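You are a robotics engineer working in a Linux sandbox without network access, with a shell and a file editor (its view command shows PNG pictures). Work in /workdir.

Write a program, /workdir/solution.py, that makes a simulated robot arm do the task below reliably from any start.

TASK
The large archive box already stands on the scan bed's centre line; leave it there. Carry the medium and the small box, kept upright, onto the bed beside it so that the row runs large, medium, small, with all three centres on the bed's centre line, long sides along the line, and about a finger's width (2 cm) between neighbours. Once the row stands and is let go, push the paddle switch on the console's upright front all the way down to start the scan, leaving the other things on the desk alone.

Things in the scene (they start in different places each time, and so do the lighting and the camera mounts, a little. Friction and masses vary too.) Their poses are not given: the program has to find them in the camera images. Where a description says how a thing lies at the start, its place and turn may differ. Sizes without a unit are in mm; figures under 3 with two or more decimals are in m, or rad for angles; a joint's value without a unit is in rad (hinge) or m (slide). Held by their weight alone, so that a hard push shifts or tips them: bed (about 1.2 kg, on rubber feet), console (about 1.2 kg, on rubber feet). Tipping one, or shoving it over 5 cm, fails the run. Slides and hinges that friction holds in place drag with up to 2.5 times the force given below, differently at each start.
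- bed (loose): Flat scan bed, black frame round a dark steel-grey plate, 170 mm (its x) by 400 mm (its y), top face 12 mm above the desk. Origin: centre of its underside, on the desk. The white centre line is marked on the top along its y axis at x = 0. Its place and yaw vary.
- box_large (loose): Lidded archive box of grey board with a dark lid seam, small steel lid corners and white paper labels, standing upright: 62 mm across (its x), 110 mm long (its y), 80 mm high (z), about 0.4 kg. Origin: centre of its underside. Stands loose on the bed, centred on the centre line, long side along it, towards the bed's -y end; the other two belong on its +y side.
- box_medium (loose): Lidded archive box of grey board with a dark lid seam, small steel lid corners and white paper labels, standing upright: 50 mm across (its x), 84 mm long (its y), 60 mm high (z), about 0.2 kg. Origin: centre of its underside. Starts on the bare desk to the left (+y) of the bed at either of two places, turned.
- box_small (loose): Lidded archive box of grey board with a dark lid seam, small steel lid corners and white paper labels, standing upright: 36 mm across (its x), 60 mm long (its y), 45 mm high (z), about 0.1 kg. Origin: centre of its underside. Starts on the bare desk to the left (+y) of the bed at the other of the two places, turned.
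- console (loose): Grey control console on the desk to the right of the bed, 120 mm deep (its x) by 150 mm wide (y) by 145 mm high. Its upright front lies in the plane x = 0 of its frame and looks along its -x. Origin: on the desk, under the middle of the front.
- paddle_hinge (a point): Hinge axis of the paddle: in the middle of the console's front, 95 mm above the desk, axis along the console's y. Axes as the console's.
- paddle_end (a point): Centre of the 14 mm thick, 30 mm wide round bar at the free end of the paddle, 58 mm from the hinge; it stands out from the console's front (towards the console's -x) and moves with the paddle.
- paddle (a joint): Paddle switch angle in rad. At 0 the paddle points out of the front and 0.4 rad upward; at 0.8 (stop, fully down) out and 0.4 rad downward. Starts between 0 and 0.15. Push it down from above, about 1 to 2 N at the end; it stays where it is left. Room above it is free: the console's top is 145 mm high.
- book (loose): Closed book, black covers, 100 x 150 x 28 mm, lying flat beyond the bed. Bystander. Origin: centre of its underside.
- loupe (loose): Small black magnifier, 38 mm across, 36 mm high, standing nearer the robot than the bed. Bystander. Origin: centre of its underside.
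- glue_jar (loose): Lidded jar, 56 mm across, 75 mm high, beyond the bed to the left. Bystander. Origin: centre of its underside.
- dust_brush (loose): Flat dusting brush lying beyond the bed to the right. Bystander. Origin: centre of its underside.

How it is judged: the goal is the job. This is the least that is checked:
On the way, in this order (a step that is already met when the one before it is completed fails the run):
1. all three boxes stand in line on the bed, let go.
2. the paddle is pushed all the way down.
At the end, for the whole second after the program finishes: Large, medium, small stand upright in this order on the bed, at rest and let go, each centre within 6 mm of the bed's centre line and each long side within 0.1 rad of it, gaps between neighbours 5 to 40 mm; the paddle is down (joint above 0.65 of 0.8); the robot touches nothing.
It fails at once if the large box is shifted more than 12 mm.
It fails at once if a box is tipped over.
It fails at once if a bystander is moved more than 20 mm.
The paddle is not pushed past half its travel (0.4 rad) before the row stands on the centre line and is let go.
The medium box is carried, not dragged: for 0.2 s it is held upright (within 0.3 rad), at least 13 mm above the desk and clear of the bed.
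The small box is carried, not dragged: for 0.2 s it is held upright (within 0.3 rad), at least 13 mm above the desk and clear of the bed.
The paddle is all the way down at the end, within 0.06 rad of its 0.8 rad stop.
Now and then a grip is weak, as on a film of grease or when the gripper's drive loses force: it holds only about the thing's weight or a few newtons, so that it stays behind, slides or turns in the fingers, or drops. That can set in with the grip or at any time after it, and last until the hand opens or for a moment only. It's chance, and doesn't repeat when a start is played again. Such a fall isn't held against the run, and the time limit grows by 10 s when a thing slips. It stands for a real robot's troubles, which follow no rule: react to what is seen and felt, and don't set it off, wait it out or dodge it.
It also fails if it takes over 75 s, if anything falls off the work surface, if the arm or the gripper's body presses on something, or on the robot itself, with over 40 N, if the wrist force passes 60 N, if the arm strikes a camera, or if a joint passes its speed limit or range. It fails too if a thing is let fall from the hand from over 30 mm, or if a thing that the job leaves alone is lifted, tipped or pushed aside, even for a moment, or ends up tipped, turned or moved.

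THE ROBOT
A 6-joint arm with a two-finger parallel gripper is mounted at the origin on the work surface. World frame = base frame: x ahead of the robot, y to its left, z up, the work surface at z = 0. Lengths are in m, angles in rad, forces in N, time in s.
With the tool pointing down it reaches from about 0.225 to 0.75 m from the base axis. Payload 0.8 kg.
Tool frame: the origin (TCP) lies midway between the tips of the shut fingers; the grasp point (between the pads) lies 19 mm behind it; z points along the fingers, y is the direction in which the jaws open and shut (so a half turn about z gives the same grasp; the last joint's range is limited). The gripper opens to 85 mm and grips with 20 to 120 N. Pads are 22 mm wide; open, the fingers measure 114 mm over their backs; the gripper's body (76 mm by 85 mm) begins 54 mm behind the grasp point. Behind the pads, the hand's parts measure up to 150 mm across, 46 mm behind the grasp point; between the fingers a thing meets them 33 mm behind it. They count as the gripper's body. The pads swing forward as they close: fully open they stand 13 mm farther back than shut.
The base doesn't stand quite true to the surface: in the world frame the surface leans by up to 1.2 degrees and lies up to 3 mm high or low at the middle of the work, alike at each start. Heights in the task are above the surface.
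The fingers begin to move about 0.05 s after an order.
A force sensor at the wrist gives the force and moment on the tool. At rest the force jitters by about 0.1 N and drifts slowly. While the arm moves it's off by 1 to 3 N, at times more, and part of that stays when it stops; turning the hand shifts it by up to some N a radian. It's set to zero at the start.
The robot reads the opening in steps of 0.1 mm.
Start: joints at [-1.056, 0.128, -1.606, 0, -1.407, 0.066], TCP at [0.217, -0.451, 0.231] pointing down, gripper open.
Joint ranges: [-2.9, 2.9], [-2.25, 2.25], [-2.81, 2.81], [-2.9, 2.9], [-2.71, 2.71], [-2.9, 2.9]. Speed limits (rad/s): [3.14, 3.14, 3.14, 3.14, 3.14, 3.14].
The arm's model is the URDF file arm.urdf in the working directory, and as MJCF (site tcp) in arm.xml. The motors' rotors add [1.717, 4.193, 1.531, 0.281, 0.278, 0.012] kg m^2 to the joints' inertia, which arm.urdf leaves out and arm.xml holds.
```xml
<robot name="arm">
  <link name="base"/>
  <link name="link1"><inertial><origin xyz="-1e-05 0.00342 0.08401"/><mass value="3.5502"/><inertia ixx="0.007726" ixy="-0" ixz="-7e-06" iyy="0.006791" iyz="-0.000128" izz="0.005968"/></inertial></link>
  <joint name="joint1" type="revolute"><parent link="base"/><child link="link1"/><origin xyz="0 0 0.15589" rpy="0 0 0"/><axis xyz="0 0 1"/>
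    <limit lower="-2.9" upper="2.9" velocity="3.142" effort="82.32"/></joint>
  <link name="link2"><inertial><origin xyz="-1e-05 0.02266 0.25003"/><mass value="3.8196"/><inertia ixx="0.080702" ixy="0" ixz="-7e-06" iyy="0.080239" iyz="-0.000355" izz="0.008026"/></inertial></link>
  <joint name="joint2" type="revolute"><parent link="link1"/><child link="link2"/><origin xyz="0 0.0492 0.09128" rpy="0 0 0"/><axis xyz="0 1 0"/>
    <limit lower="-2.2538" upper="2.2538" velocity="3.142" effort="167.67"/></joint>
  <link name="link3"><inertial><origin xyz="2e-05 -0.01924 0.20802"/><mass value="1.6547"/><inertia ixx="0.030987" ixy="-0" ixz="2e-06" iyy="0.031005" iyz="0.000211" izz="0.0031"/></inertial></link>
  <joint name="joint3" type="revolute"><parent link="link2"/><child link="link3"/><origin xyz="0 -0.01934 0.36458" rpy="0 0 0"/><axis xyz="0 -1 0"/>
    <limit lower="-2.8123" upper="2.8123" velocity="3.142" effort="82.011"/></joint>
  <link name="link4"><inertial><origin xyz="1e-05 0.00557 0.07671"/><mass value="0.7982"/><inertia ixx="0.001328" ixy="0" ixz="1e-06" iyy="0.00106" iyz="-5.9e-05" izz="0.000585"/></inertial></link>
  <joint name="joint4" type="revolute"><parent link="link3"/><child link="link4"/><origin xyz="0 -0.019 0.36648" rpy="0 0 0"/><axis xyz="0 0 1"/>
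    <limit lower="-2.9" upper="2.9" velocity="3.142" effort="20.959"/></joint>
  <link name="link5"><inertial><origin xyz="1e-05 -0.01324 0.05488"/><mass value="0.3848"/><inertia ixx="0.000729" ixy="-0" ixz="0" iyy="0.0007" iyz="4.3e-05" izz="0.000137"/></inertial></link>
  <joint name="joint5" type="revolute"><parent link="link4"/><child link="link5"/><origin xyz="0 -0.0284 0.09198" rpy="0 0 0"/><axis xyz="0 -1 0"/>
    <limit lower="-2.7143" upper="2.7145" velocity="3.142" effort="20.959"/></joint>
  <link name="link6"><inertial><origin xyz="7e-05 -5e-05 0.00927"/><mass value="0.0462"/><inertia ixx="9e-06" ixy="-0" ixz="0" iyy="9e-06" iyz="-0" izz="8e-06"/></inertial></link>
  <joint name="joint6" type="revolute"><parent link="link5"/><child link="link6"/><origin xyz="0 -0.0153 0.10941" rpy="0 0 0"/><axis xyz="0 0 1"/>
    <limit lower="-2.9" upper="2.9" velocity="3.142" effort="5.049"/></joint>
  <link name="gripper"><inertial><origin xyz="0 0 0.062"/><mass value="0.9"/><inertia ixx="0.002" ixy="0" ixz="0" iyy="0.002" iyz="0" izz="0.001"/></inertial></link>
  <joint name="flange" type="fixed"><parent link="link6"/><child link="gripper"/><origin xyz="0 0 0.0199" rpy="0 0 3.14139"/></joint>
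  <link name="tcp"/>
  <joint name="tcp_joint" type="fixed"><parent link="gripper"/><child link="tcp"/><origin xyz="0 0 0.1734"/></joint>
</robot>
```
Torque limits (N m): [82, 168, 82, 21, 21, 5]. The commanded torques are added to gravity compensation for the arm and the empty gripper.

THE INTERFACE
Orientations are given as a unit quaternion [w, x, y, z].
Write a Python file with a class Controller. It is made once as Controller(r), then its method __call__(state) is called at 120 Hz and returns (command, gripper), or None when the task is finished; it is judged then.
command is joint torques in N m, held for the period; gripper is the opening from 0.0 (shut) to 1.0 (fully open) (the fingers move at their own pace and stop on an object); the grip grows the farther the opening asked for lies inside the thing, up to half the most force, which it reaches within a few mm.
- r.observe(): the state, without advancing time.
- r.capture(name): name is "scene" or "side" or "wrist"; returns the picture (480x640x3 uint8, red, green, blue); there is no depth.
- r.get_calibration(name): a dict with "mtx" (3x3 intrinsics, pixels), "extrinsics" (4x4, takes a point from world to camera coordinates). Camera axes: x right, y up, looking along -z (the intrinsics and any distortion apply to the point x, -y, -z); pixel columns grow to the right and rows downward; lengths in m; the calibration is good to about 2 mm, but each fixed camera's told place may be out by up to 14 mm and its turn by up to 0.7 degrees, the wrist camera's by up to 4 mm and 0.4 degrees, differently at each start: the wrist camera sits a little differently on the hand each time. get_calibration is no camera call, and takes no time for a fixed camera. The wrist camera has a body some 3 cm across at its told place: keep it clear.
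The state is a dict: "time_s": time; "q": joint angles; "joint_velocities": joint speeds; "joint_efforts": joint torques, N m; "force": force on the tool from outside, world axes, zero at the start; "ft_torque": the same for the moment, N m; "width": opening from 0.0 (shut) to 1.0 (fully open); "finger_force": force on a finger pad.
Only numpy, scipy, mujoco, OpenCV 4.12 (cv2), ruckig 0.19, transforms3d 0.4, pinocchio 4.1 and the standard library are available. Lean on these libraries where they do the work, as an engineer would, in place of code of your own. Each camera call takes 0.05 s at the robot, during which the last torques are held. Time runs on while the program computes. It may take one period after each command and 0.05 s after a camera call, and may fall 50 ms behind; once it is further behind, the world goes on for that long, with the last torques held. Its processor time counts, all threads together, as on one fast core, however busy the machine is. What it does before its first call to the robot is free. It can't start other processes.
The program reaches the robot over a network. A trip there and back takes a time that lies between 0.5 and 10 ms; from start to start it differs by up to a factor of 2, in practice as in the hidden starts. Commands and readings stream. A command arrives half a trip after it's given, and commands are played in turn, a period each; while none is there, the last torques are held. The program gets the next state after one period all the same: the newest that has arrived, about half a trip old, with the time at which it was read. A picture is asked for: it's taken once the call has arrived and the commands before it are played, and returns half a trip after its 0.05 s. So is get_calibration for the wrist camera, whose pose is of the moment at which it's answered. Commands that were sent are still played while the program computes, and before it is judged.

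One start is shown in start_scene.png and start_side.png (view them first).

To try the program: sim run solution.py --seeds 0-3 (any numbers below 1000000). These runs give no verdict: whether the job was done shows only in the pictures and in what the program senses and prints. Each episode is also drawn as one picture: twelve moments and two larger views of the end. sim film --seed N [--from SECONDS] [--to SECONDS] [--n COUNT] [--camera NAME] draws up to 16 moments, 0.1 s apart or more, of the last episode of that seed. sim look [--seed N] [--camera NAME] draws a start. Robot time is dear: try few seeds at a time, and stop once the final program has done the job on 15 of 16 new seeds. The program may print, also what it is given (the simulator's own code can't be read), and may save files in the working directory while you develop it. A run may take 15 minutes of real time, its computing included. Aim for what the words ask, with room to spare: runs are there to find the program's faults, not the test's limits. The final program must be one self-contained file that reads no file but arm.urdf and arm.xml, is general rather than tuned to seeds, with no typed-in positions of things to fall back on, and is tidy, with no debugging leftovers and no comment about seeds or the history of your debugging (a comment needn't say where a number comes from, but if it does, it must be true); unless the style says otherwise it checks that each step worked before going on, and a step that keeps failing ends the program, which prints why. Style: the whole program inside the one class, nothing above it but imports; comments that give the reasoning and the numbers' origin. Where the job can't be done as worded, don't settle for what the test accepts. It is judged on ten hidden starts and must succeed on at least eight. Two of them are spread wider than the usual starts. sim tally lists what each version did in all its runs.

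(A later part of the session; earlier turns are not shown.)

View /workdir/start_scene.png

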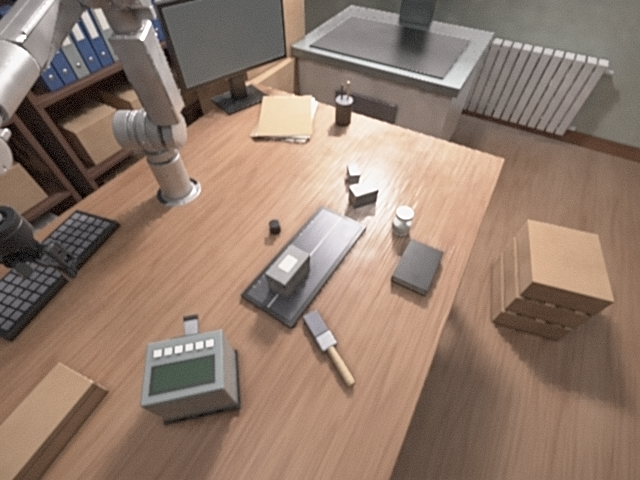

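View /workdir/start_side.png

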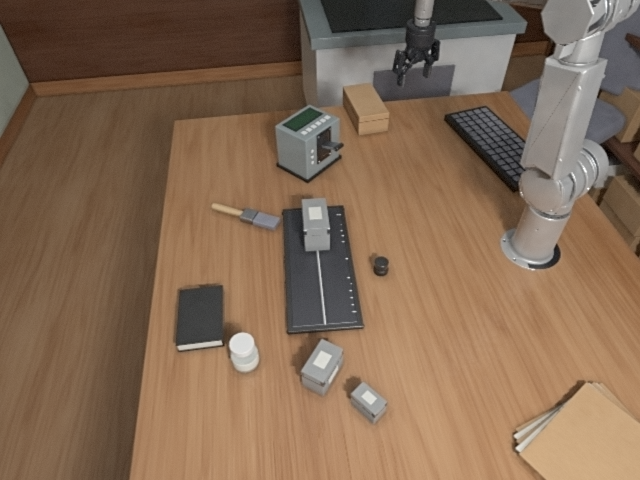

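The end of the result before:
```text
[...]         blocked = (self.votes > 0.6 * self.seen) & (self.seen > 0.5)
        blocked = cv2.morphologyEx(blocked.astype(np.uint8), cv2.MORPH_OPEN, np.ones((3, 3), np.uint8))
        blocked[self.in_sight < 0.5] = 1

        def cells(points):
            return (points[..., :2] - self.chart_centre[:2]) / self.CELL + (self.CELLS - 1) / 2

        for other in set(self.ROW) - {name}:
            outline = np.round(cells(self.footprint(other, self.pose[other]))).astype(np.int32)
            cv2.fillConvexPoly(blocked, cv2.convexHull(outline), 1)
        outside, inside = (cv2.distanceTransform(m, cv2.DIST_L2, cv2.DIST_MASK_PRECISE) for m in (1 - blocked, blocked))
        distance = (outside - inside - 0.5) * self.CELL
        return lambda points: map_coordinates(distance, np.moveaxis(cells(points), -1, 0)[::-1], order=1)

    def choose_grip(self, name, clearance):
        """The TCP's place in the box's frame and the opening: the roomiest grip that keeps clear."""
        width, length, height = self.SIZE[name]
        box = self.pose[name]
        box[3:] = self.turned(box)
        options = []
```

```bash
cd /workdir; python - <<'E'
import sys; sys.path.insert(0,'dev'); from ed import edit
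t=open('solution.py').read()
def between(a,b): i=t.index(a); return t[i:t.index(b,i)]
edit('next to no way to fall, and','little way to fall, and',
'has the same torque limit and rotor as joint 5 and gets its figures.',"has joint 5's torque limit and nearly its rotor, and gets its figures.",
between('        offsets = [abs(self.on_bed','        yield from self.push_paddle()'),
'''        across, along, _ = 1000 * np.array([self.on_bed(n) for n in self.ROW]).T
        lengths = 1000 * np.array([self.SIZE[n][1] for n in self.ROW])
        gaps = np.diff(along) - (lengths[1:] + lengths[:-1]) / 2
        print(f"The row stands within {np.abs(across).max():.1f} mm of the line, gaps {gaps.round(1)} mm.")
''','import pairwise, product','import product',
'''            yaw = pose[5] - np.pi / 2
            return [(self.point(pose, (0, 0, 0.12)), yaw, 0.45, 0.31), (self.point(pose, (0.04, 0, 0.145)), yaw, 0, 0.26)]
''','''            front, top = self.point(pose, [(0, 0, 0.12), (0.04, 0, 0.145)])
            return [(front, pose[5] - np.pi / 2, 0.45, 0.31), (top, pose[5] - np.pi / 2, 0, 0.26)]
''','''        """Find everything, and calibrate camera and desk on the way."""
''','''        """Find everything, and calibrate camera and desk on the way."""

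''',
'''        views.append((yield from self.look(self.point(bed, (-0.05''','''        # An overview of the desk left of the bed, which the boxes have to cross.
        views.append((yield from self.look(self.point(bed, (-0.05''',
'''            views += yield from self.find(name, (0.48, 0.35), 0.002, self.turns(np.pi / 2, 0.1), self.box_looks(name))
''','''            looks = partial(self.box_looks, name)
            views += yield from self.find(name, (0.48, 0.35), 0.002, self.turns(np.pi / 2, 0.1), looks)
''','from itertools','from functools import partial\nfrom itertools',
between('    def box_looks','    def locate'),'''    def box_looks(self, name, pose):
        """From straight above the lid, with the hand already turned for the grip."""
        return [(self.point(pose, (0, 0, self.SIZE[name][2])), self.grip_yaw(pose[5]), 0, 0.26)]

''','self.box_looks(name)(last)[0]','self.box_looks(name, last)[0]',
'''        sights = [(view, "console") for view in console_views] + list(product(console_views + views, ("bed", *self.ROW)))
''','''        sights = [*product(console_views, self.pose), *product(views, ("bed", *self.ROW))]
''',
'# even a half-hidden thing scores more','# clutter scores up to about 0.2',
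"# With the picture's long side along the bed, the line shows at both ends of the row.","# With the picture's long side along the bed, all of its outline shows besides the line.",
'''        hand = self.here()
        if np.linalg.norm(hand[:2] - self.pose[name][:2]) > 0.15:
''','''        # If the hand is over the box, it has only just looked at it.
        if np.linalg.norm(self.here()[:2] - self.pose[name][:2]) > 0.15:
''',
'''        return self.holds(name)
''','''        return abs(self.width() - width) < 0.004
''','''        return abs(self.width() - self.SIZE[name][0]) < 0.004
''','''        """Without the box the jaws would close by another 8 mm."""
        return self.width() > self.SIZE[name][0] - 0.004
''',
'# 0.2 m/s is about half the speed at which a dropped small box could topple.','# 0.2 m/s is well under the 0.35 m/s that has the energy to topple the small box.',
'''                if not (yield from self.move(self.hand_for(box + (0, 0, above, 0, 0, 0), offset), speed, self.touch(4.0))):
''','''                goal = self.hand_for(box + (0, 0, above, 0, 0, 0), offset)
                if not (yield from self.move(goal, speed, self.touch(4.0))):
''',
between('        self.pose[name] = np.r_[-offset','    def push_paddle'),'''        lid = self.corners(name)[1::2]

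        def measure(expected, slack, reaches):
            # The box's pose counts from the hand until it is put down.
            self.pose[name] = expected.copy()
            share = self.fit([(self.capture("wrist", in_hand=True), name)], {name: slack}, reaches)[name]
            return self.pose[name] if share > self.AGREE else None

        gripped = measure(np.r_[-offset, 0, 0, 0], (0.002, 0.005, 0.005, 0.02, 0.01, 0.01), (10, 5, 2))
        last = self.state["time_s"]

        def slipped():
            nonlocal last
            # A sound grip reads about 60 N, and none should be under the gripper's least, 20 N.
            if gripped is None or not self.holds(name) or self.state["finger_force"] < 20.0:
                return True
            # A picture freezes the torques for 0.05 s, so the servo gets twice that in between.
            if self.state["time_s"] - last < 0.1:
                return False
            # Between the pads a box can only slide and turn in their plane. Shadows that pass over
            # the label move the fit by up to about 2 mm.
            now = measure(gripped, (0, 0.005, 0.005, 0.02, 0, 0), (6, 2))
            last = self.state["time_s"]
            return now is None or np.linalg.norm(self.point(now, lid) - self.point(gripped, lid), axis=1).max() > 0.004

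        return slipped

''',
'''                felt = not (yield from self.follow(arc(0.6, 0.96), 0.009, lambda: self.force()[2] > rest + drag + 2.5))
''','''                limit = rest + drag + 2.5
                felt = not (yield from self.follow(arc(0.6, 0.96), 0.009, lambda: self.force()[2] > limit))
''',
'''        sky = slice(0, view.rows)
''','','np.median(warmth[sky])) | (light < 0.25 * np.median(light[sky]))','np.median(warmth[: view.rows])) | (light < 0.25 * np.median(light[: view.rows]))',
'''        outside, inside = (cv2.distanceTransform(m, cv2.DIST_L2, cv2.DIST_MASK_PRECISE) for m in (1 - blocked, blocked))
        distance = (outside - inside - 0.5) * self.CELL
''','''        distance = (distance_transform_edt(1 - blocked) - distance_transform_edt(blocked) - 0.5) * self.CELL
''','import map_coordinates','import distance_transform_edt, map_coordinates',
'''        for shift, (margin, shallower) in product((0, length / 6, -length / 6), ((0.010, 0), (0.005, 0), (0.005, 0.008))):
''','''        # In order of preference: central before shifted, wide open before narrow, deep before shallow.
        shifts, styles = (0, length / 6, -length / 6), ((0.010, 0), (0.005, 0), (0.005, 0.008))
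        for shift, (margin, shallower) in product(shifts, styles):
''',
'''            offset[2] += max(0, (self.BED_TOP''','''            # The fingertips stay 6 mm above whatever is under them.
            offset[2] += max(0, (self.BED_TOP''',
between("        # At this height the arm reaches",'        yield from self.move(pose)'),'''        # The picture is wide enough to hang back from the limits of the reach: the wrist, 56 mm
        # higher above the shoulder than the TCP above the desk, stays within 0.77 m of it (of 0.82).
        radius = np.hypot(*pose[:2])
        pose[:2] *= np.clip(radius, 0.27, np.sqrt(0.77**2 - (pose[2] + 0.056) ** 2)) / radius
''',
'''        start, arrived, progress = self.state["time_s"], True, timing.at_time(0)
''','''        start, arrived = self.state["time_s"], True
''',
'''        plan = np.array([[c, -s, centre[0] - middle * (c - s)], [s, c, centre[1] - middle * (s + c)], [0, 0, centre[2]], [0, 0, 1]])
''','''        x, y, z = centre
        plan = np.array([[c, -s, x - middle * (c - s)], [s, c, y - middle * (s + c)], [0, 0, z], [0, 0, 1]])
''','''        return cv2.warpPerspective(image[: view.rows], homography, (cells, cells), flags=flags, borderValue=(border,) * 3), plan
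''','''        top = cv2.warpPerspective(image[: view.rows], homography, (cells, cells), flags=flags, borderValue=[border] * 3)
        return top, plan
''',
'''            top, plan = self.rectify(view, logarithm, (*centre, base + self.SIZE[name][2]), yaw,''','''            top, plan = self.rectify(view, logarithm, middle, yaw,''',
'''        best = (-np.inf, None)
''','''        middle = (*centre, base + self.SIZE[name][2])
        best = (-np.inf, None)
''',
'''                    a, b, c, d = (sums[abs(shade)][axis][v : v + span, u : u + span] for v, u in product((v0, v1 + 1), (u0, u1 + 1)))
''','''                    table = sums[abs(shade)][axis]
                    a, b, c, d = (table[v : v + span, u : u + span] for v, u in product((v0, v1 + 1), (u0, u1 + 1)))
''',
between("        # Until the calibration is done",'    @staticmethod\n    def sample_edges'),'''        # Until the calibration is done, the thing's height and lean take up the camera's error.
        eased = np.maximum(slack, (0, 0, 0.005, 0.01, 0.01, 0))
        found = score > 0.3 and self.fit([(view, name)], {name: eased}, (6, 3, 2))[name] > self.AGREE
        if slack == self.FLAT:
            self.pose[name][2:5] = base, 0, 0
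        return found

''',
'''            return [np.sum((self.project(m.view.K, self.camera(m.view) @ frames[m.name], m.points) - m.pixels) * m.normals, axis=1)
                    for m in matches]
''','''            shown = (self.project(m.view.K, self.camera(m.view) @ frames[m.name], m.points) for m in matches)
            return [np.sum((pixels - m.pixels) * m.normals, axis=1) for pixels, m in zip(shown, matches)]
''',
'''            change = least_squares(residuals, change, args=(matches, reach / 3), method="lm", ftol=1e-3, max_nfev=12 * (len(change) + 1)).x
''','''            change = least_squares(residuals, change, args=(matches, reach / 3), method="lm", ftol=1e-3).x
''',
'''        length = np.linalg.norm(np.diff(np.r_[[self.here()], poses][:, :3], axis=0), axis=1).max() * len(poses) + 1e-6
''','''        strides = np.diff(np.r_[[self.here()], poses][:, :3], axis=0)
        length = np.linalg.norm(strides, axis=1).max() * len(poses) + 1e-6
''',
'''        self.integral = np.clip(self.integral + inertia @ error * 0.15 * w**3 * self.PERIOD, -1.5 * self.DRY, 1.5 * self.DRY)
''','''        self.integral += inertia @ error * 0.15 * w**3 * self.PERIOD
        self.integral = np.clip(self.integral, -1.5 * self.DRY, 1.5 * self.DRY)
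''','''        return inertia @ (self.a_set + w * w * error + 1.7 * w * rate) + data.qfrc_bias + self.integral + friction + weight
''','''        acceleration = self.a_set + w * w * error + 1.7 * w * rate
        return inertia @ acceleration + data.qfrc_bias + self.integral + friction + weight
''',
"and the hand under `speed`, which it reaches in 0.3 s.","and the hand under `speed` and 1.3 m/s^2.",
'''        self.fixed_views = []
''','''        self.fixed_views = []
        self.wrist_K, wrist = None, None
'''.replace("        self.wrist_K, wrist = None, None\n",""),
'''        self.camera_in_hand = np.linalg.inv(self.told_camera("wrist")[1] @ self.hand_frame(self.q_set))
''','''        self.wrist_K, to_camera = self.told_camera("wrist")
        self.camera_in_hand = np.linalg.inv(to_camera @ self.hand_frame(self.q_set))
''','                self.wrist_K, view.rows = view.K, self.ROWS_ABOVE_FINGERS','                view.rows = self.ROWS_ABOVE_FINGERS',
)
E
awk 'length>120{print FILENAME": "FNR": "length}' solution.py; python -c "import scipy; print(scipy.__version__)"; sed -n '425,$p' solution.py
```

```text
solution.py: 580: 122
1.16.1
        box = self.pose[name]
        box[3:] = self.turned(box)
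        options = []
        # In order of preference: central before shifted, wide open before narrow, deep before shallow.
        shifts, styles = (0, length / 6, -length / 6), ((0.010, 0), (0.005, 0), (0.005, 0.008))
        for shift, (margin, shallower) in product(shifts, styles):
            offset = np.array([0, shift, height - self.GRIP_DEPTH[name] + shallower])
            opening = width + 2 * margin
            tips = self.point(box, offset + self.rectangle(opening + 2 * self.FINGER, self.PAD))
            # The fingertips stay 6 mm above whatever is under them.
            offset[2] += max(0, (self.BED_TOP * self.over_bed(tips) + 0.006 - tips[:, 2]).max())
            # The hand widens from the pads' upper end, 38 mm behind the TCP, by 18 mm a side up
            # to 65 mm behind it. What counts is its width at the top of the jar.
            flare = np.interp(self.JAR_TOP - box[2] - offset[2], (0.038, 0.065), (0, 0.018))
            span = self.rectangle(opening + 2 * (self.FINGER + flare), 0.036)
            room = clearance(self.point(box, offset + span)).min()
            options.append((min(room, 0.008), offset, opening))
        return max(options, key=lambda option: option[0])[1:]

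    def choose_route(self, name, clearance):
        """Box poses along a low curve to its place; over the top only if there is no way round."""
        start, goal = self.pose[name].copy(), self.place_for(name)
        start[3:5] = 0
        s = np.linspace(0, 1, 41)[:, None]
        straight = start + s * (goal - start)
        width, length, _ = self.SIZE[name]
        load = np.r_[self.rectangle(width, length), self.rectangle(width + 2 * self.FINGER + 0.01, self.PAD)]
        swept = np.array([self.point(pose, load) for pose in straight])

        # Candidates are cubic Bezier curves whose inner control points lie off the straight line.
        sideways = np.cross(goal[:3] - start[:3], (0, 0, 1))
        sideways /= np.linalg.norm(sideways) + 1e-9
        controls = np.array(list(product(np.linspace(-0.24, 0.24, 17), repeat=2)))
        bows = (controls @ (3 * s * (1 - s) * np.c_[1 - s, s]).T)[..., None] * sideways
        tracks, loads = straight[:, :2] + bows[..., :2], swept + bows[:, :, None]
        room = clearance(loads).min(axis=2)
        # Each metre costs more when it comes within 3 cm of something, and over the bed's edge,
        # which is the worst place for a drop.
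        on_bed = self.over_bed(loads)
        price = 1 + 200 * np.clip(0.03 - room, 0, None) + 3 * (on_bed.any(axis=2) & ~on_bed.all(axis=2))
        strides = np.linalg.norm(np.diff(tracks, axis=1), axis=2) + 1e-6
        cost = (strides * price[:, 1:]).sum(axis=1)
        # A route may be as tight, and as far in or out, as its ends are.
        ends, reach = [0, -1], np.linalg.norm(tracks, axis=2)
        usable = room.min(axis=1) > min(0.010, *room[0, ends]) - 0.002
        usable &= reach.min(axis=1) > min(0.27, *reach[0, ends]) - 0.005
        usable &= reach.max(axis=1) < max(0.74, *reach[0, ends]) + 0.005
        route = straight
        route[:, 2] = self.CARRY if usable.any() else self.JAR_TOP + self.CARRY
        if usable.any():
            best = np.where(usable, cost, np.inf).argmin()
            route[:, :2] = tracks[best]
            travelled = np.r_[0, np.cumsum(strides[best])]
            route = CubicSpline(travelled, route)(s[:, 0] * travelled[-1])  # evenly spaced
        return route

    def over_bed(self, points):
        return (np.abs(self.local(self.pose["bed"], points)[..., :2]) < np.divide(self.SIZE["bed"][:2], 2)).all(axis=-1)

    def footprint(self, name, pose, margin=0.0):
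        width, length, _ = self.SIZE[name]
        return self.point(pose, self.rectangle(width + 2 * margin, length + 2 * margin))

    # ------------------------------------------------------------------ seeing

    def told_camera(self, camera):
        """Intrinsics, and world to camera in OpenCV's axes."""
        calibration = self.r.get_calibration(camera)
        return np.array(calibration["mtx"]), np.diag([1.0, -1, -1, 1]) @ calibration["extrinsics"]

    def capture(self, camera, in_hand=False):
        """A picture with its camera. In an `in_hand` view poses count from the hand, not the desk."""
        image = cv2.GaussianBlur(self.r.capture(camera).astype(np.float32), (0, 0), 0.7)
        view = SimpleNamespace(image=image, wrist=camera == "wrist", in_hand=in_hand, rows=len(image))
        if in_hand:
            view.K, view.E, view.rows = self.wrist_K, np.linalg.inv(self.camera_in_hand), self.ROWS_ABOVE_PALM
        else:
            view.K, view.E = self.told_camera(camera)
            if view.wrist:
                view.rows = self.ROWS_ABOVE_FINGERS
        self.state = self.r.observe()
        return view

    def look(self, aim, yaw, tilt, distance):
        """Take a wrist picture with `aim` straight down the hand's axis from the camera."""
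        pose = np.array([0, 0, 0, tilt, 0, yaw], float)
        pose[:3] = aim - self.point(pose, self.camera_in_hand[:3, 3] - (0, 0, distance))
        # The picture is wide enough to hang back from the limits of the reach: the wrist, 56 mm
        # higher above the shoulder than the TCP above the desk, stays within 0.77 m of it (of 0.82).
        radius = np.hypot(*pose[:2])
        pose[:2] *= np.clip(radius, 0.27, np.sqrt(0.77**2 - (pose[2] + 0.056) ** 2)) / radius
        yield from self.move(pose)
        yield from self.wait(0.15)
        yield from self.park()
        return self.capture("wrist")

    def camera(self, view):
        mount = self.frame(self.mount) if view.wrist else np.eye(4)
        return mount @ view.E if view.in_hand else mount @ view.E @ self.frame(self.desk)

    @staticmethod
    def project(K, to_camera, points):
        rays = (points @ to_camera[:3, :3].T + to_camera[:3, 3]) @ K.T
        return rays[:, :2] / np.maximum(rays[:, 2:], 0.01)

    def rectify(self, view, image, centre, yaw, cell, cells, border):
        """The picture as a square plan of the level plane through `centre`, and plan to desk."""
        c, s, middle = cell * np.cos(yaw), cell * np.sin(yaw), (cells - 1) / 2
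        x, y, z = centre
        plan = np.array([[c, -s, x - middle * (c - s)], [s, c, y - middle * (s + c)], [0, 0, z], [0, 0, 1]])
        flags = cv2.WARP_INVERSE_MAP | cv2.INTER_LINEAR
        homography = view.K @ self.camera(view)[:3] @ plan
        top = cv2.warpPerspective(image[: view.rows], homography, (cells, cells), flags=flags, borderValue=[border] * 3)
        return top, plan

    @staticmethod
    def warmth(pixels):
        """About 0.2 for the desk's wood, lit or shaded, and 0 for anything grey."""
        return (pixels[..., 0] - pixels[..., 2]) / (pixels.sum(axis=-1) + 1)

    def silhouettes(self, view, names):
        """The pixels that these things cover, with a rim of 3 px."""
        mask = np.zeros(view.image.shape[:2], np.uint8)
        for name in set(names) & set(self.pose):
            pixels = self.project(view.K, self.camera(view), self.point(self.pose[name], self.corners(name)))
            cv2.fillConvexPoly(mask, cv2.convexHull(np.round(pixels).astype(np.int32)), 1)
        return cv2.dilate(mask, np.ones((7, 7), np.uint8)) > 0

    def search(self, view, name, centre, radius, base, yaws, cell):
        """The best (score, pose) for a thing standing at height `base`; a true match scores about 0.6.

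        The picture is rectified to the height of the thing's top, once per yaw. Its marks then lie
        along rows and columns, and integral images sum the edges under them at all places at once.
        """
        marks = self.marks[name]
        pad = int(max(max(abs(x) + w / 2, abs(y) + l / 2) for x, y, _, w, l, _ in marks) / cell) + 3
        span = 2 * int(radius / cell) + 1
        logarithm = np.log(view.image + 20)  # contrast then doesn't depend on the lighting
        mean = np.full((1, 3), 1 / 3, np.float32)
        middle = (*centre, base + self.SIZE[name][2])
        best = (-np.inf, None)
        for yaw in yaws:
            top, plan = self.rectify(view, logarithm, middle, yaw, cell, span + 2 * pad, np.nan)
            top = cv2.GaussianBlur(top, (0, 0), 0.8)
            slopes = [cv2.patchNaNs(cv2.Sobel(top, cv2.CV_32F, 1 - axis, axis, scale=1 / 8), 0) for axis in (0, 1)]
            sizes = [cv2.sqrt(cv2.transform(slope * slope, mean)) for slope in slopes]
            scale = 1 / (cv2.magnitude(*sizes) + 0.02)  # any edge well above the wood grain counts as 1
            # Indexed [shaded][axis]: an edge of any colour, or a step in brightness with its sign.
            maps = [[sizes[0] - sizes[1], sizes[1] - sizes[0]], [cv2.transform(slope, mean) for slope in slopes]]
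            sums = [[cv2.integral(edge * scale, sdepth=cv2.CV_32F) for edge in pair] for pair in maps]
            total, count = np.zeros((2, span, span), np.float32), np.zeros(2)
            for x, y, _, w, l, shade in marks:
                x0, x1, y0, y1 = (pad + round(end / cell) for end in (x - w / 2, x + w / 2, y - l / 2, y + l / 2))
                if x0 == x1:  # a line thinner than a cell
                    x0, x1 = x0 - 1, x1 + 1
                sides = ((0, 1, x0, x0, y0, y1), (0, -1, x1, x1, y0, y1), (1, 1, x0, x1, y0, y0), (1, -1, x0, x1, y1, y1))
                for axis, sign, u0, u1, v0, v1 in sides:
                    table = sums[abs(shade)][axis]
                    a, b, c, d = (table[v : v + span, u : u + span] for v, u in product((v0, v1 + 1), (u0, u1 + 1)))
                    total[abs(shade)] += (sign * shade or 1) * (a - b - c + d)
                    count[abs(shade)] += u1 - u0 + v1 - v0 + 1
            _, score, _, (u, v) = cv2.minMaxLoc((total[0] / count[0] + total[1] / count[1]) / 2)
            if score > best[0]:
                best = (score, np.array([*(plan @ (u + pad, v + pad, 1))[:2], base, 0, 0, yaw]))
        return best

    def spot(self, view, name, centre, radius, base, yaws, slack=FLAT):
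        """Search a wrist picture for a thing and fit its pose; say whether it is really there."""
        score, self.pose[name] = self.search(view, name, centre, radius, base, yaws, 0.002)
        # Until the calibration is done, the thing's height and lean take up the camera's error.
        eased = np.maximum(slack, (0, 0, 0.005, 0.01, 0.01, 0))
        found = score > 0.3 and self.fit([(view, name)], {name: eased}, (6, 3, 2))[name] > self.AGREE
        if slack == self.FLAT:
            self.pose[name][2:5] = base, 0, 0
        return found

    @staticmethod
    def sample_edges(marks):
        """Rows of [point, outward normal, shade] along the marks' sides, short of the corners."""
        rows = []
        for x, y, z, w, l, shade in marks:
            for nx, ny, depth, length in ((1, 0, w, l), (-1, 0, w, l), (0, 1, l, w), (0, -1, l, w)):
                half = length / 2 - 0.003
                for s in np.linspace(-half, half, int(np.clip(length / 0.004, 3, 50)) if half > 0 else 0):
                    rows.append((x + nx * depth / 2 - ny * s, y + ny * depth / 2 + nx * s, z, nx, ny, 0, shade))
        return np.array(rows)

    def match(self, view, name, reach):
        """Pair the thing's edge points with the strongest edge within `reach` px across each."""
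        to_camera = self.camera(view) @ self.frame(self.pose[name])
        points, outward, shade = self.edges[name][:, :3], self.edges[name][:, 3:6], self.edges[name][:, 6]
        pixels = self.project(view.K, to_camera, points)
        along = self.project(view.K, to_camera, points + 1e-3 * np.cross(outward, (0, 0, 1))) - pixels
        normals = np.c_[along[:, 1], -along[:, 0]] / np.linalg.norm(along, axis=1, keepdims=True)
        # Where a side wall shows, the outline is faint and has the lid's seam next to it.
        wall_shows = np.sum((np.linalg.inv(to_camera)[:3, 3] - points) * outward, axis=1) > 0
        # The same goes for the console's buttons, whose walls are as white as their tops.
        flush = (shade != 0) & (points[:, 2] <= self.SIZE[name][2])
        visible = (flush | ~wall_shows) & (pixels > 4).all(axis=1) & (pixels < (636, view.rows - 2)).all(axis=1)
        if name == "bed":
            columns, rows = pixels[visible].astype(int).T
            visible[visible] = ~self.silhouettes(view, self.ROW)[rows, columns]
        if visible.sum() < 10:
            return None
        points, pixels, normals, shade = points[visible], pixels[visible], normals[visible], shade[visible]

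        steps = np.arange(-reach - 1, reach + 1.1, 0.5)
        across = (pixels[:, None] + steps[:, None] * normals[:, None]).astype(np.float32)
        profile = cv2.remap(view.image, across, None, cv2.INTER_LINEAR, borderMode=cv2.BORDER_REPLICATE)
        drop = profile[:, :-2] - profile[:, 2:]
        strength = np.where(shade[:, None] == 0, np.sqrt((drop**2).mean(axis=2)), shade[:, None] * drop.mean(axis=2))
        eligible = np.ones(strength.shape, bool)
        if name == "bed":
            # Its outline is where wood begins, not a shadow's border or the shiny plate's rim.
            warmth = np.pad(self.warmth(profile), ((0, 0), (3, 3)), "edge")
            eligible = (shade[:, None] != 0) | (warmth[:, 8:] - warmth[:, :-8] > 0.05)  # 2 px either side
        peak = (strength * eligible)[:, 1:-1].argmax(axis=1) + 1
        a, b, c = (strength[np.arange(len(peak)), peak + k] for k in (-1, 0, 1))
        good = (b > 5) & (b >= a) & (b >= c)  # 5 grey levels per px is above the noise
        shift = steps[peak + 1] + 0.25 * (a - c) / np.minimum(a - 2 * b + c, -1e-6)  # top of a parabola
        pixels = pixels + shift[:, None] * normals
        # Fingers hide some of a box's outline, and the finished row nearly all of the bed's line.
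        telling = (shade != 0) | (name == "bed")
        return SimpleNamespace(view=view, name=name, points=points[good], pixels=pixels[good], normals=normals[good],
                               telling=telling[good], expected=np.count_nonzero(telling))

    def fit(self, sights, slack, reaches, calibrate=False):
        """Refine the poses named in `slack` on the (view, name) pairs, matching anew for each reach.

        Returns for each thing the share of its telling edge points that were found within 1.5 px.
        """
        blocks, sigma = [self.pose[name] for name in slack], list(slack.values())
        if calibrate:
            # The task's bounds: 4 mm and 0.4 degrees for the mount, 1.2 degrees for the desk.
            blocks += [self.mount, self.desk]
            sigma += [(0.003,) * 3 + (0.005,) * 3, (0, 0, 0.01, 0.015, 0.015, 0)]
        prior, sigma = np.concatenate(blocks), np.concatenate(sigma)
        free = sigma > 0

        def errors(change, matches):
            values = prior.copy()
            values[free] += change * sigma[free]
            for block, value in zip(blocks, values.reshape(-1, 6)):
                block[:] = value
            frames = {name: self.frame(self.pose[name]) for name in slack}
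            shown = (self.project(m.view.K, self.camera(m.view) @ frames[m.name], m.points) for m in matches)
            return [np.sum((pixels - m.pixels) * m.normals, axis=1) for pixels, m in zip(shown, matches)]

        def residuals(change, matches, scale):
            # A Cauchy loss on the edges, which tightens with the reach; the priors stay quadratic.
            error = np.concatenate([np.zeros(0), *errors(change, matches)]) / scale
            return np.r_[0.5 * np.sign(error) * np.sqrt(np.log1p(error**2)), change]

        change = np.zeros(free.sum())
        for reach in reaches:
            matches = [m for m in (self.match(view, name, reach) for view, name in sights) if m]
            change = least_squares(residuals, change, args=(matches, reach / 3), method="lm", ftol=1e-3).x
            final = errors(change, matches)
        found, expected = dict.fromkeys(slack, 0), dict.fromkeys(slack, 0)
        for m, error in zip(matches, final):
            found[m.name] += np.count_nonzero(m.telling & (np.abs(error) < 1.5))
            expected[m.name] += m.expected
        return {name: found[name] / max(expected[name], 8) for name in slack}

    # ------------------------------------------------------------------ moving

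    def move(self, goal, speed=0.5, guard=None):
        return (yield from self.follow(np.linspace(self.here(), goal, 13)[1:], speed, guard))

    def follow(self, poses, speed, guard=None):
        """Take the hand through `poses`, braking if `guard()` turns true; say whether it arrived."""
        joints = [self.q_set]
        for pose in poses:
            joints.append(self.inverse_kinematics(pose, joints[-1]))
        knots = np.linspace(0, 1, len(joints))
        path = CubicSpline(knots, joints)
        # One coordinate runs from 0 to 1 along the path. Its limits keep the joints under 2 rad/s
        # (of 3.14) and 5 rad/s^2, and the hand under `speed` and 1.3 m/s^2.
        turn = np.abs(path(knots, 1)).max() + 1e-6
        strides = np.diff(np.r_[[self.here()], poses][:, :3], axis=0)
        length = np.linalg.norm(strides, axis=1).max() * len(poses) + 1e-6
        limits = InputParameter(1)
        limits.target_position = [1.0]
        limits.max_velocity = [min(speed / length, 2.0 / turn)]
        limits.max_acceleration = [min(np.clip(speed / 0.3, 0.4, 1.3) / length, 5.0 / turn)]
        limits.max_jerk = [8 * limits.max_acceleration[0]]
        timing = Trajectory(1)
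        Ruckig(1).calculate(limits, timing)

        # The clock starts from a state that was read after all the computing.
        yield from self.wait(2 * self.PERIOD)
        start, arrived = self.state["time_s"], True
        while True:
            tripped = arrived and guard is not None and guard()
            elapsed = self.state["time_s"] - start + self.PERIOD
            progress = timing.at_time(min(elapsed, timing.duration))
            (s,), (v,), (a,) = progress
            self.q_set, self.v_set, self.a_set = path(s), path(s, 1) * v, path(s, 1) * a + path(s, 2) * v**2
            arrived = arrived and not tripped
            if elapsed >= timing.duration:
                self.v_set, self.a_set = np.zeros((2, 6))
                return arrived
            if tripped:
                limits.current_position, limits.current_velocity, limits.current_acceleration = progress
                limits.control_interface = ControlInterface.Velocity
                limits.max_acceleration = [2 * limits.max_acceleration[0]]
                limits.max_jerk = [6 * limits.max_jerk[0]]
                Ruckig(1).calculate(limits, timing)
                start = self.state["time_s"] + self.PERIOD
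            yield

    def wait(self, seconds):
        for _ in range(round(seconds / self.PERIOD)):
            yield

    def park(self):
        """Leave the arm to its joint friction. The last torques are held while the program
        computes, and a servo torque would make it creep."""
        self.parked = True
        yield
        self.parked = False

    def set_opening(self, opening):
        """Move the fingers and wait until they have come to rest."""
        self.opening = opening
        widths = deque(maxlen=15)  # longer than their 0.05 s delay
        for _ in range(round(1.5 / self.PERIOD)):
            yield
            widths.append(self.width())
            if len(widths) == widths.maxlen and np.ptp(widths) < 0.0003:
                break
        if self.width() < opening - 0.003:
            raise RuntimeError("the fingers don't open")

    def width(self):
        return self.state["width"] * self.STROKE

    def force(self):
        return np.mean(self.forces, axis=0)

    def touch(self, newtons):
        """A test of whether the force has changed by this much; the sensor's zero wanders."""
        rest = self.force()
        return lambda: np.linalg.norm(self.force() - rest) > newtons

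    def torques(self):
        """Computed torque with friction and payload fed forward."""
        model, data = self.model, self.data
        data.qpos[:], data.qvel[:] = self.state["q"], self.v_set
        mujoco.mj_forward(model, data)
        jacobian, inertia = np.zeros((3, 6)), np.zeros((6, 6))
        mujoco.mj_jacSite(model, data, jacobian, None, 0)
        weight = jacobian[2] * 9.81 * self.payload
        if self.parked:
            return weight
        mujoco.mj_fullM(model, data, inertia)
        # The setpoint is for when the torque acts, so the reading is held against an earlier one.
        error = self.q_set - self.LATENCY * self.v_set - self.state["q"]
        rate = self.v_set - self.LATENCY * self.a_set - self.state["joint_velocities"]
        w = self.BANDWIDTH
        # The integral is only there for what the friction and payload figures miss.
        self.integral += inertia @ error * 0.15 * w**3 * self.PERIOD
        self.integral = np.clip(self.integral, -1.5 * self.DRY, 1.5 * self.DRY)
        friction = self.DRY * np.tanh(self.v_set / 0.01) + self.VISCOUS * self.v_set
        acceleration = self.a_set + w * w * error + 1.7 * w * rate
        return inertia @ acceleration + data.qfrc_bias + self.integral + friction + weight

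    def hand_frame(self, q):
        """The hand in the robot's frame."""
        self.data.qpos[:] = q
        mujoco.mj_kinematics(self.model, self.data)
        tool = np.eye(4)
        tool[:3, :3], tool[:3, 3] = self.data.site_xmat[0].reshape(3, 3), self.data.site_xpos[0]
        return tool @ self.HAND_TO_TOOL.T

    def here(self):
        """The hand's commanded pose."""
        hand = np.linalg.inv(self.frame(self.desk)) @ self.hand_frame(self.q_set)
        pose = np.r_[hand[:3, 3], mat2euler(hand[:3, :3])]
        # Count whole turns as the joints do: pointing down, yaw = joint 1 - joint 6 - pi/2.
        pose[5] += 2 * np.pi * round((self.q_set[0] - self.q_set[5] - np.pi / 2 - pose[5]) / (2 * np.pi))
        return pose

    def inverse_kinematics(self, pose, q):
        goal, jacobian = self.frame(self.desk) @ self.frame(pose), np.zeros((6, 6))
        for _ in range(12):
            hand = self.hand_frame(q)
            error = np.r_[goal[:3, 3] - hand[:3, 3], cv2.Rodrigues(goal[:3, :3] @ hand[:3, :3].T)[0].ravel()]
            if np.abs(error).max() < 1e-6 and (np.abs(q) < self.model.jnt_range[:, 1] - 0.05).all():
                return q
            mujoco.mj_comPos(self.model, self.data)
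            mujoco.mj_jacSite(self.model, self.data, jacobian[:3], jacobian[3:], 0)
            q = q + np.linalg.solve(jacobian, error)
        raise RuntimeError(f"the pose {np.round(pose, 3)} is out of reach")

    # ------------------------------------------------------------------ geometry

    @staticmethod
    def frame(pose):
        matrix = np.eye(4)
        matrix[:3, :3], matrix[:3, 3] = euler2mat(*pose[3:]), pose[:3]
        return matrix

    def point(self, pose, points):
        """Points given in the frame at `pose`, in the desk's frame."""
        matrix = self.frame(pose)
        return points @ matrix[:3, :3].T + matrix[:3, 3]

    def local(self, pose, points):
        """Points given in the desk's frame, in the frame at `pose`."""
        matrix = self.frame(pose)
        return (points - matrix[:3, 3]) @ matrix[:3, :3]

    def hand_for(self, box, offset):
        return np.r_[self.point(box, offset), box[3:]]

    @staticmethod
    def grip_yaw(yaw):
        """A box is the same after a half turn; of the two yaws, this keeps joint 6 in its range."""
        return (yaw + 1.9) % np.pi - 1.9

    def turned(self, box):
        """A box's angles with its yaw made the grip's; a half turn reverses its leans."""
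        yaw = self.grip_yaw(box[5])
        return *(box[3:5] * np.cos(yaw - box[5])), yaw

    def corners(self, name):
        w, l, h = self.SIZE[name]
        return np.array(list(product((-w / 2, w / 2), (-l / 2, l / 2), (0, h))))

    @staticmethod
    def rectangle(width, length):
        """16 points round a level rectangle."""
        grid = np.array(list(product(np.linspace(-1, 1, 5), repeat=2)))
        rim = grid[np.abs(grid).max(axis=1) == 1]
        return np.c_[rim * (width / 2, length / 2), np.zeros(len(rim))]

    @staticmethod
    def turns(limit, step):
        return np.arange(-limit, limit + step / 2, step)
```

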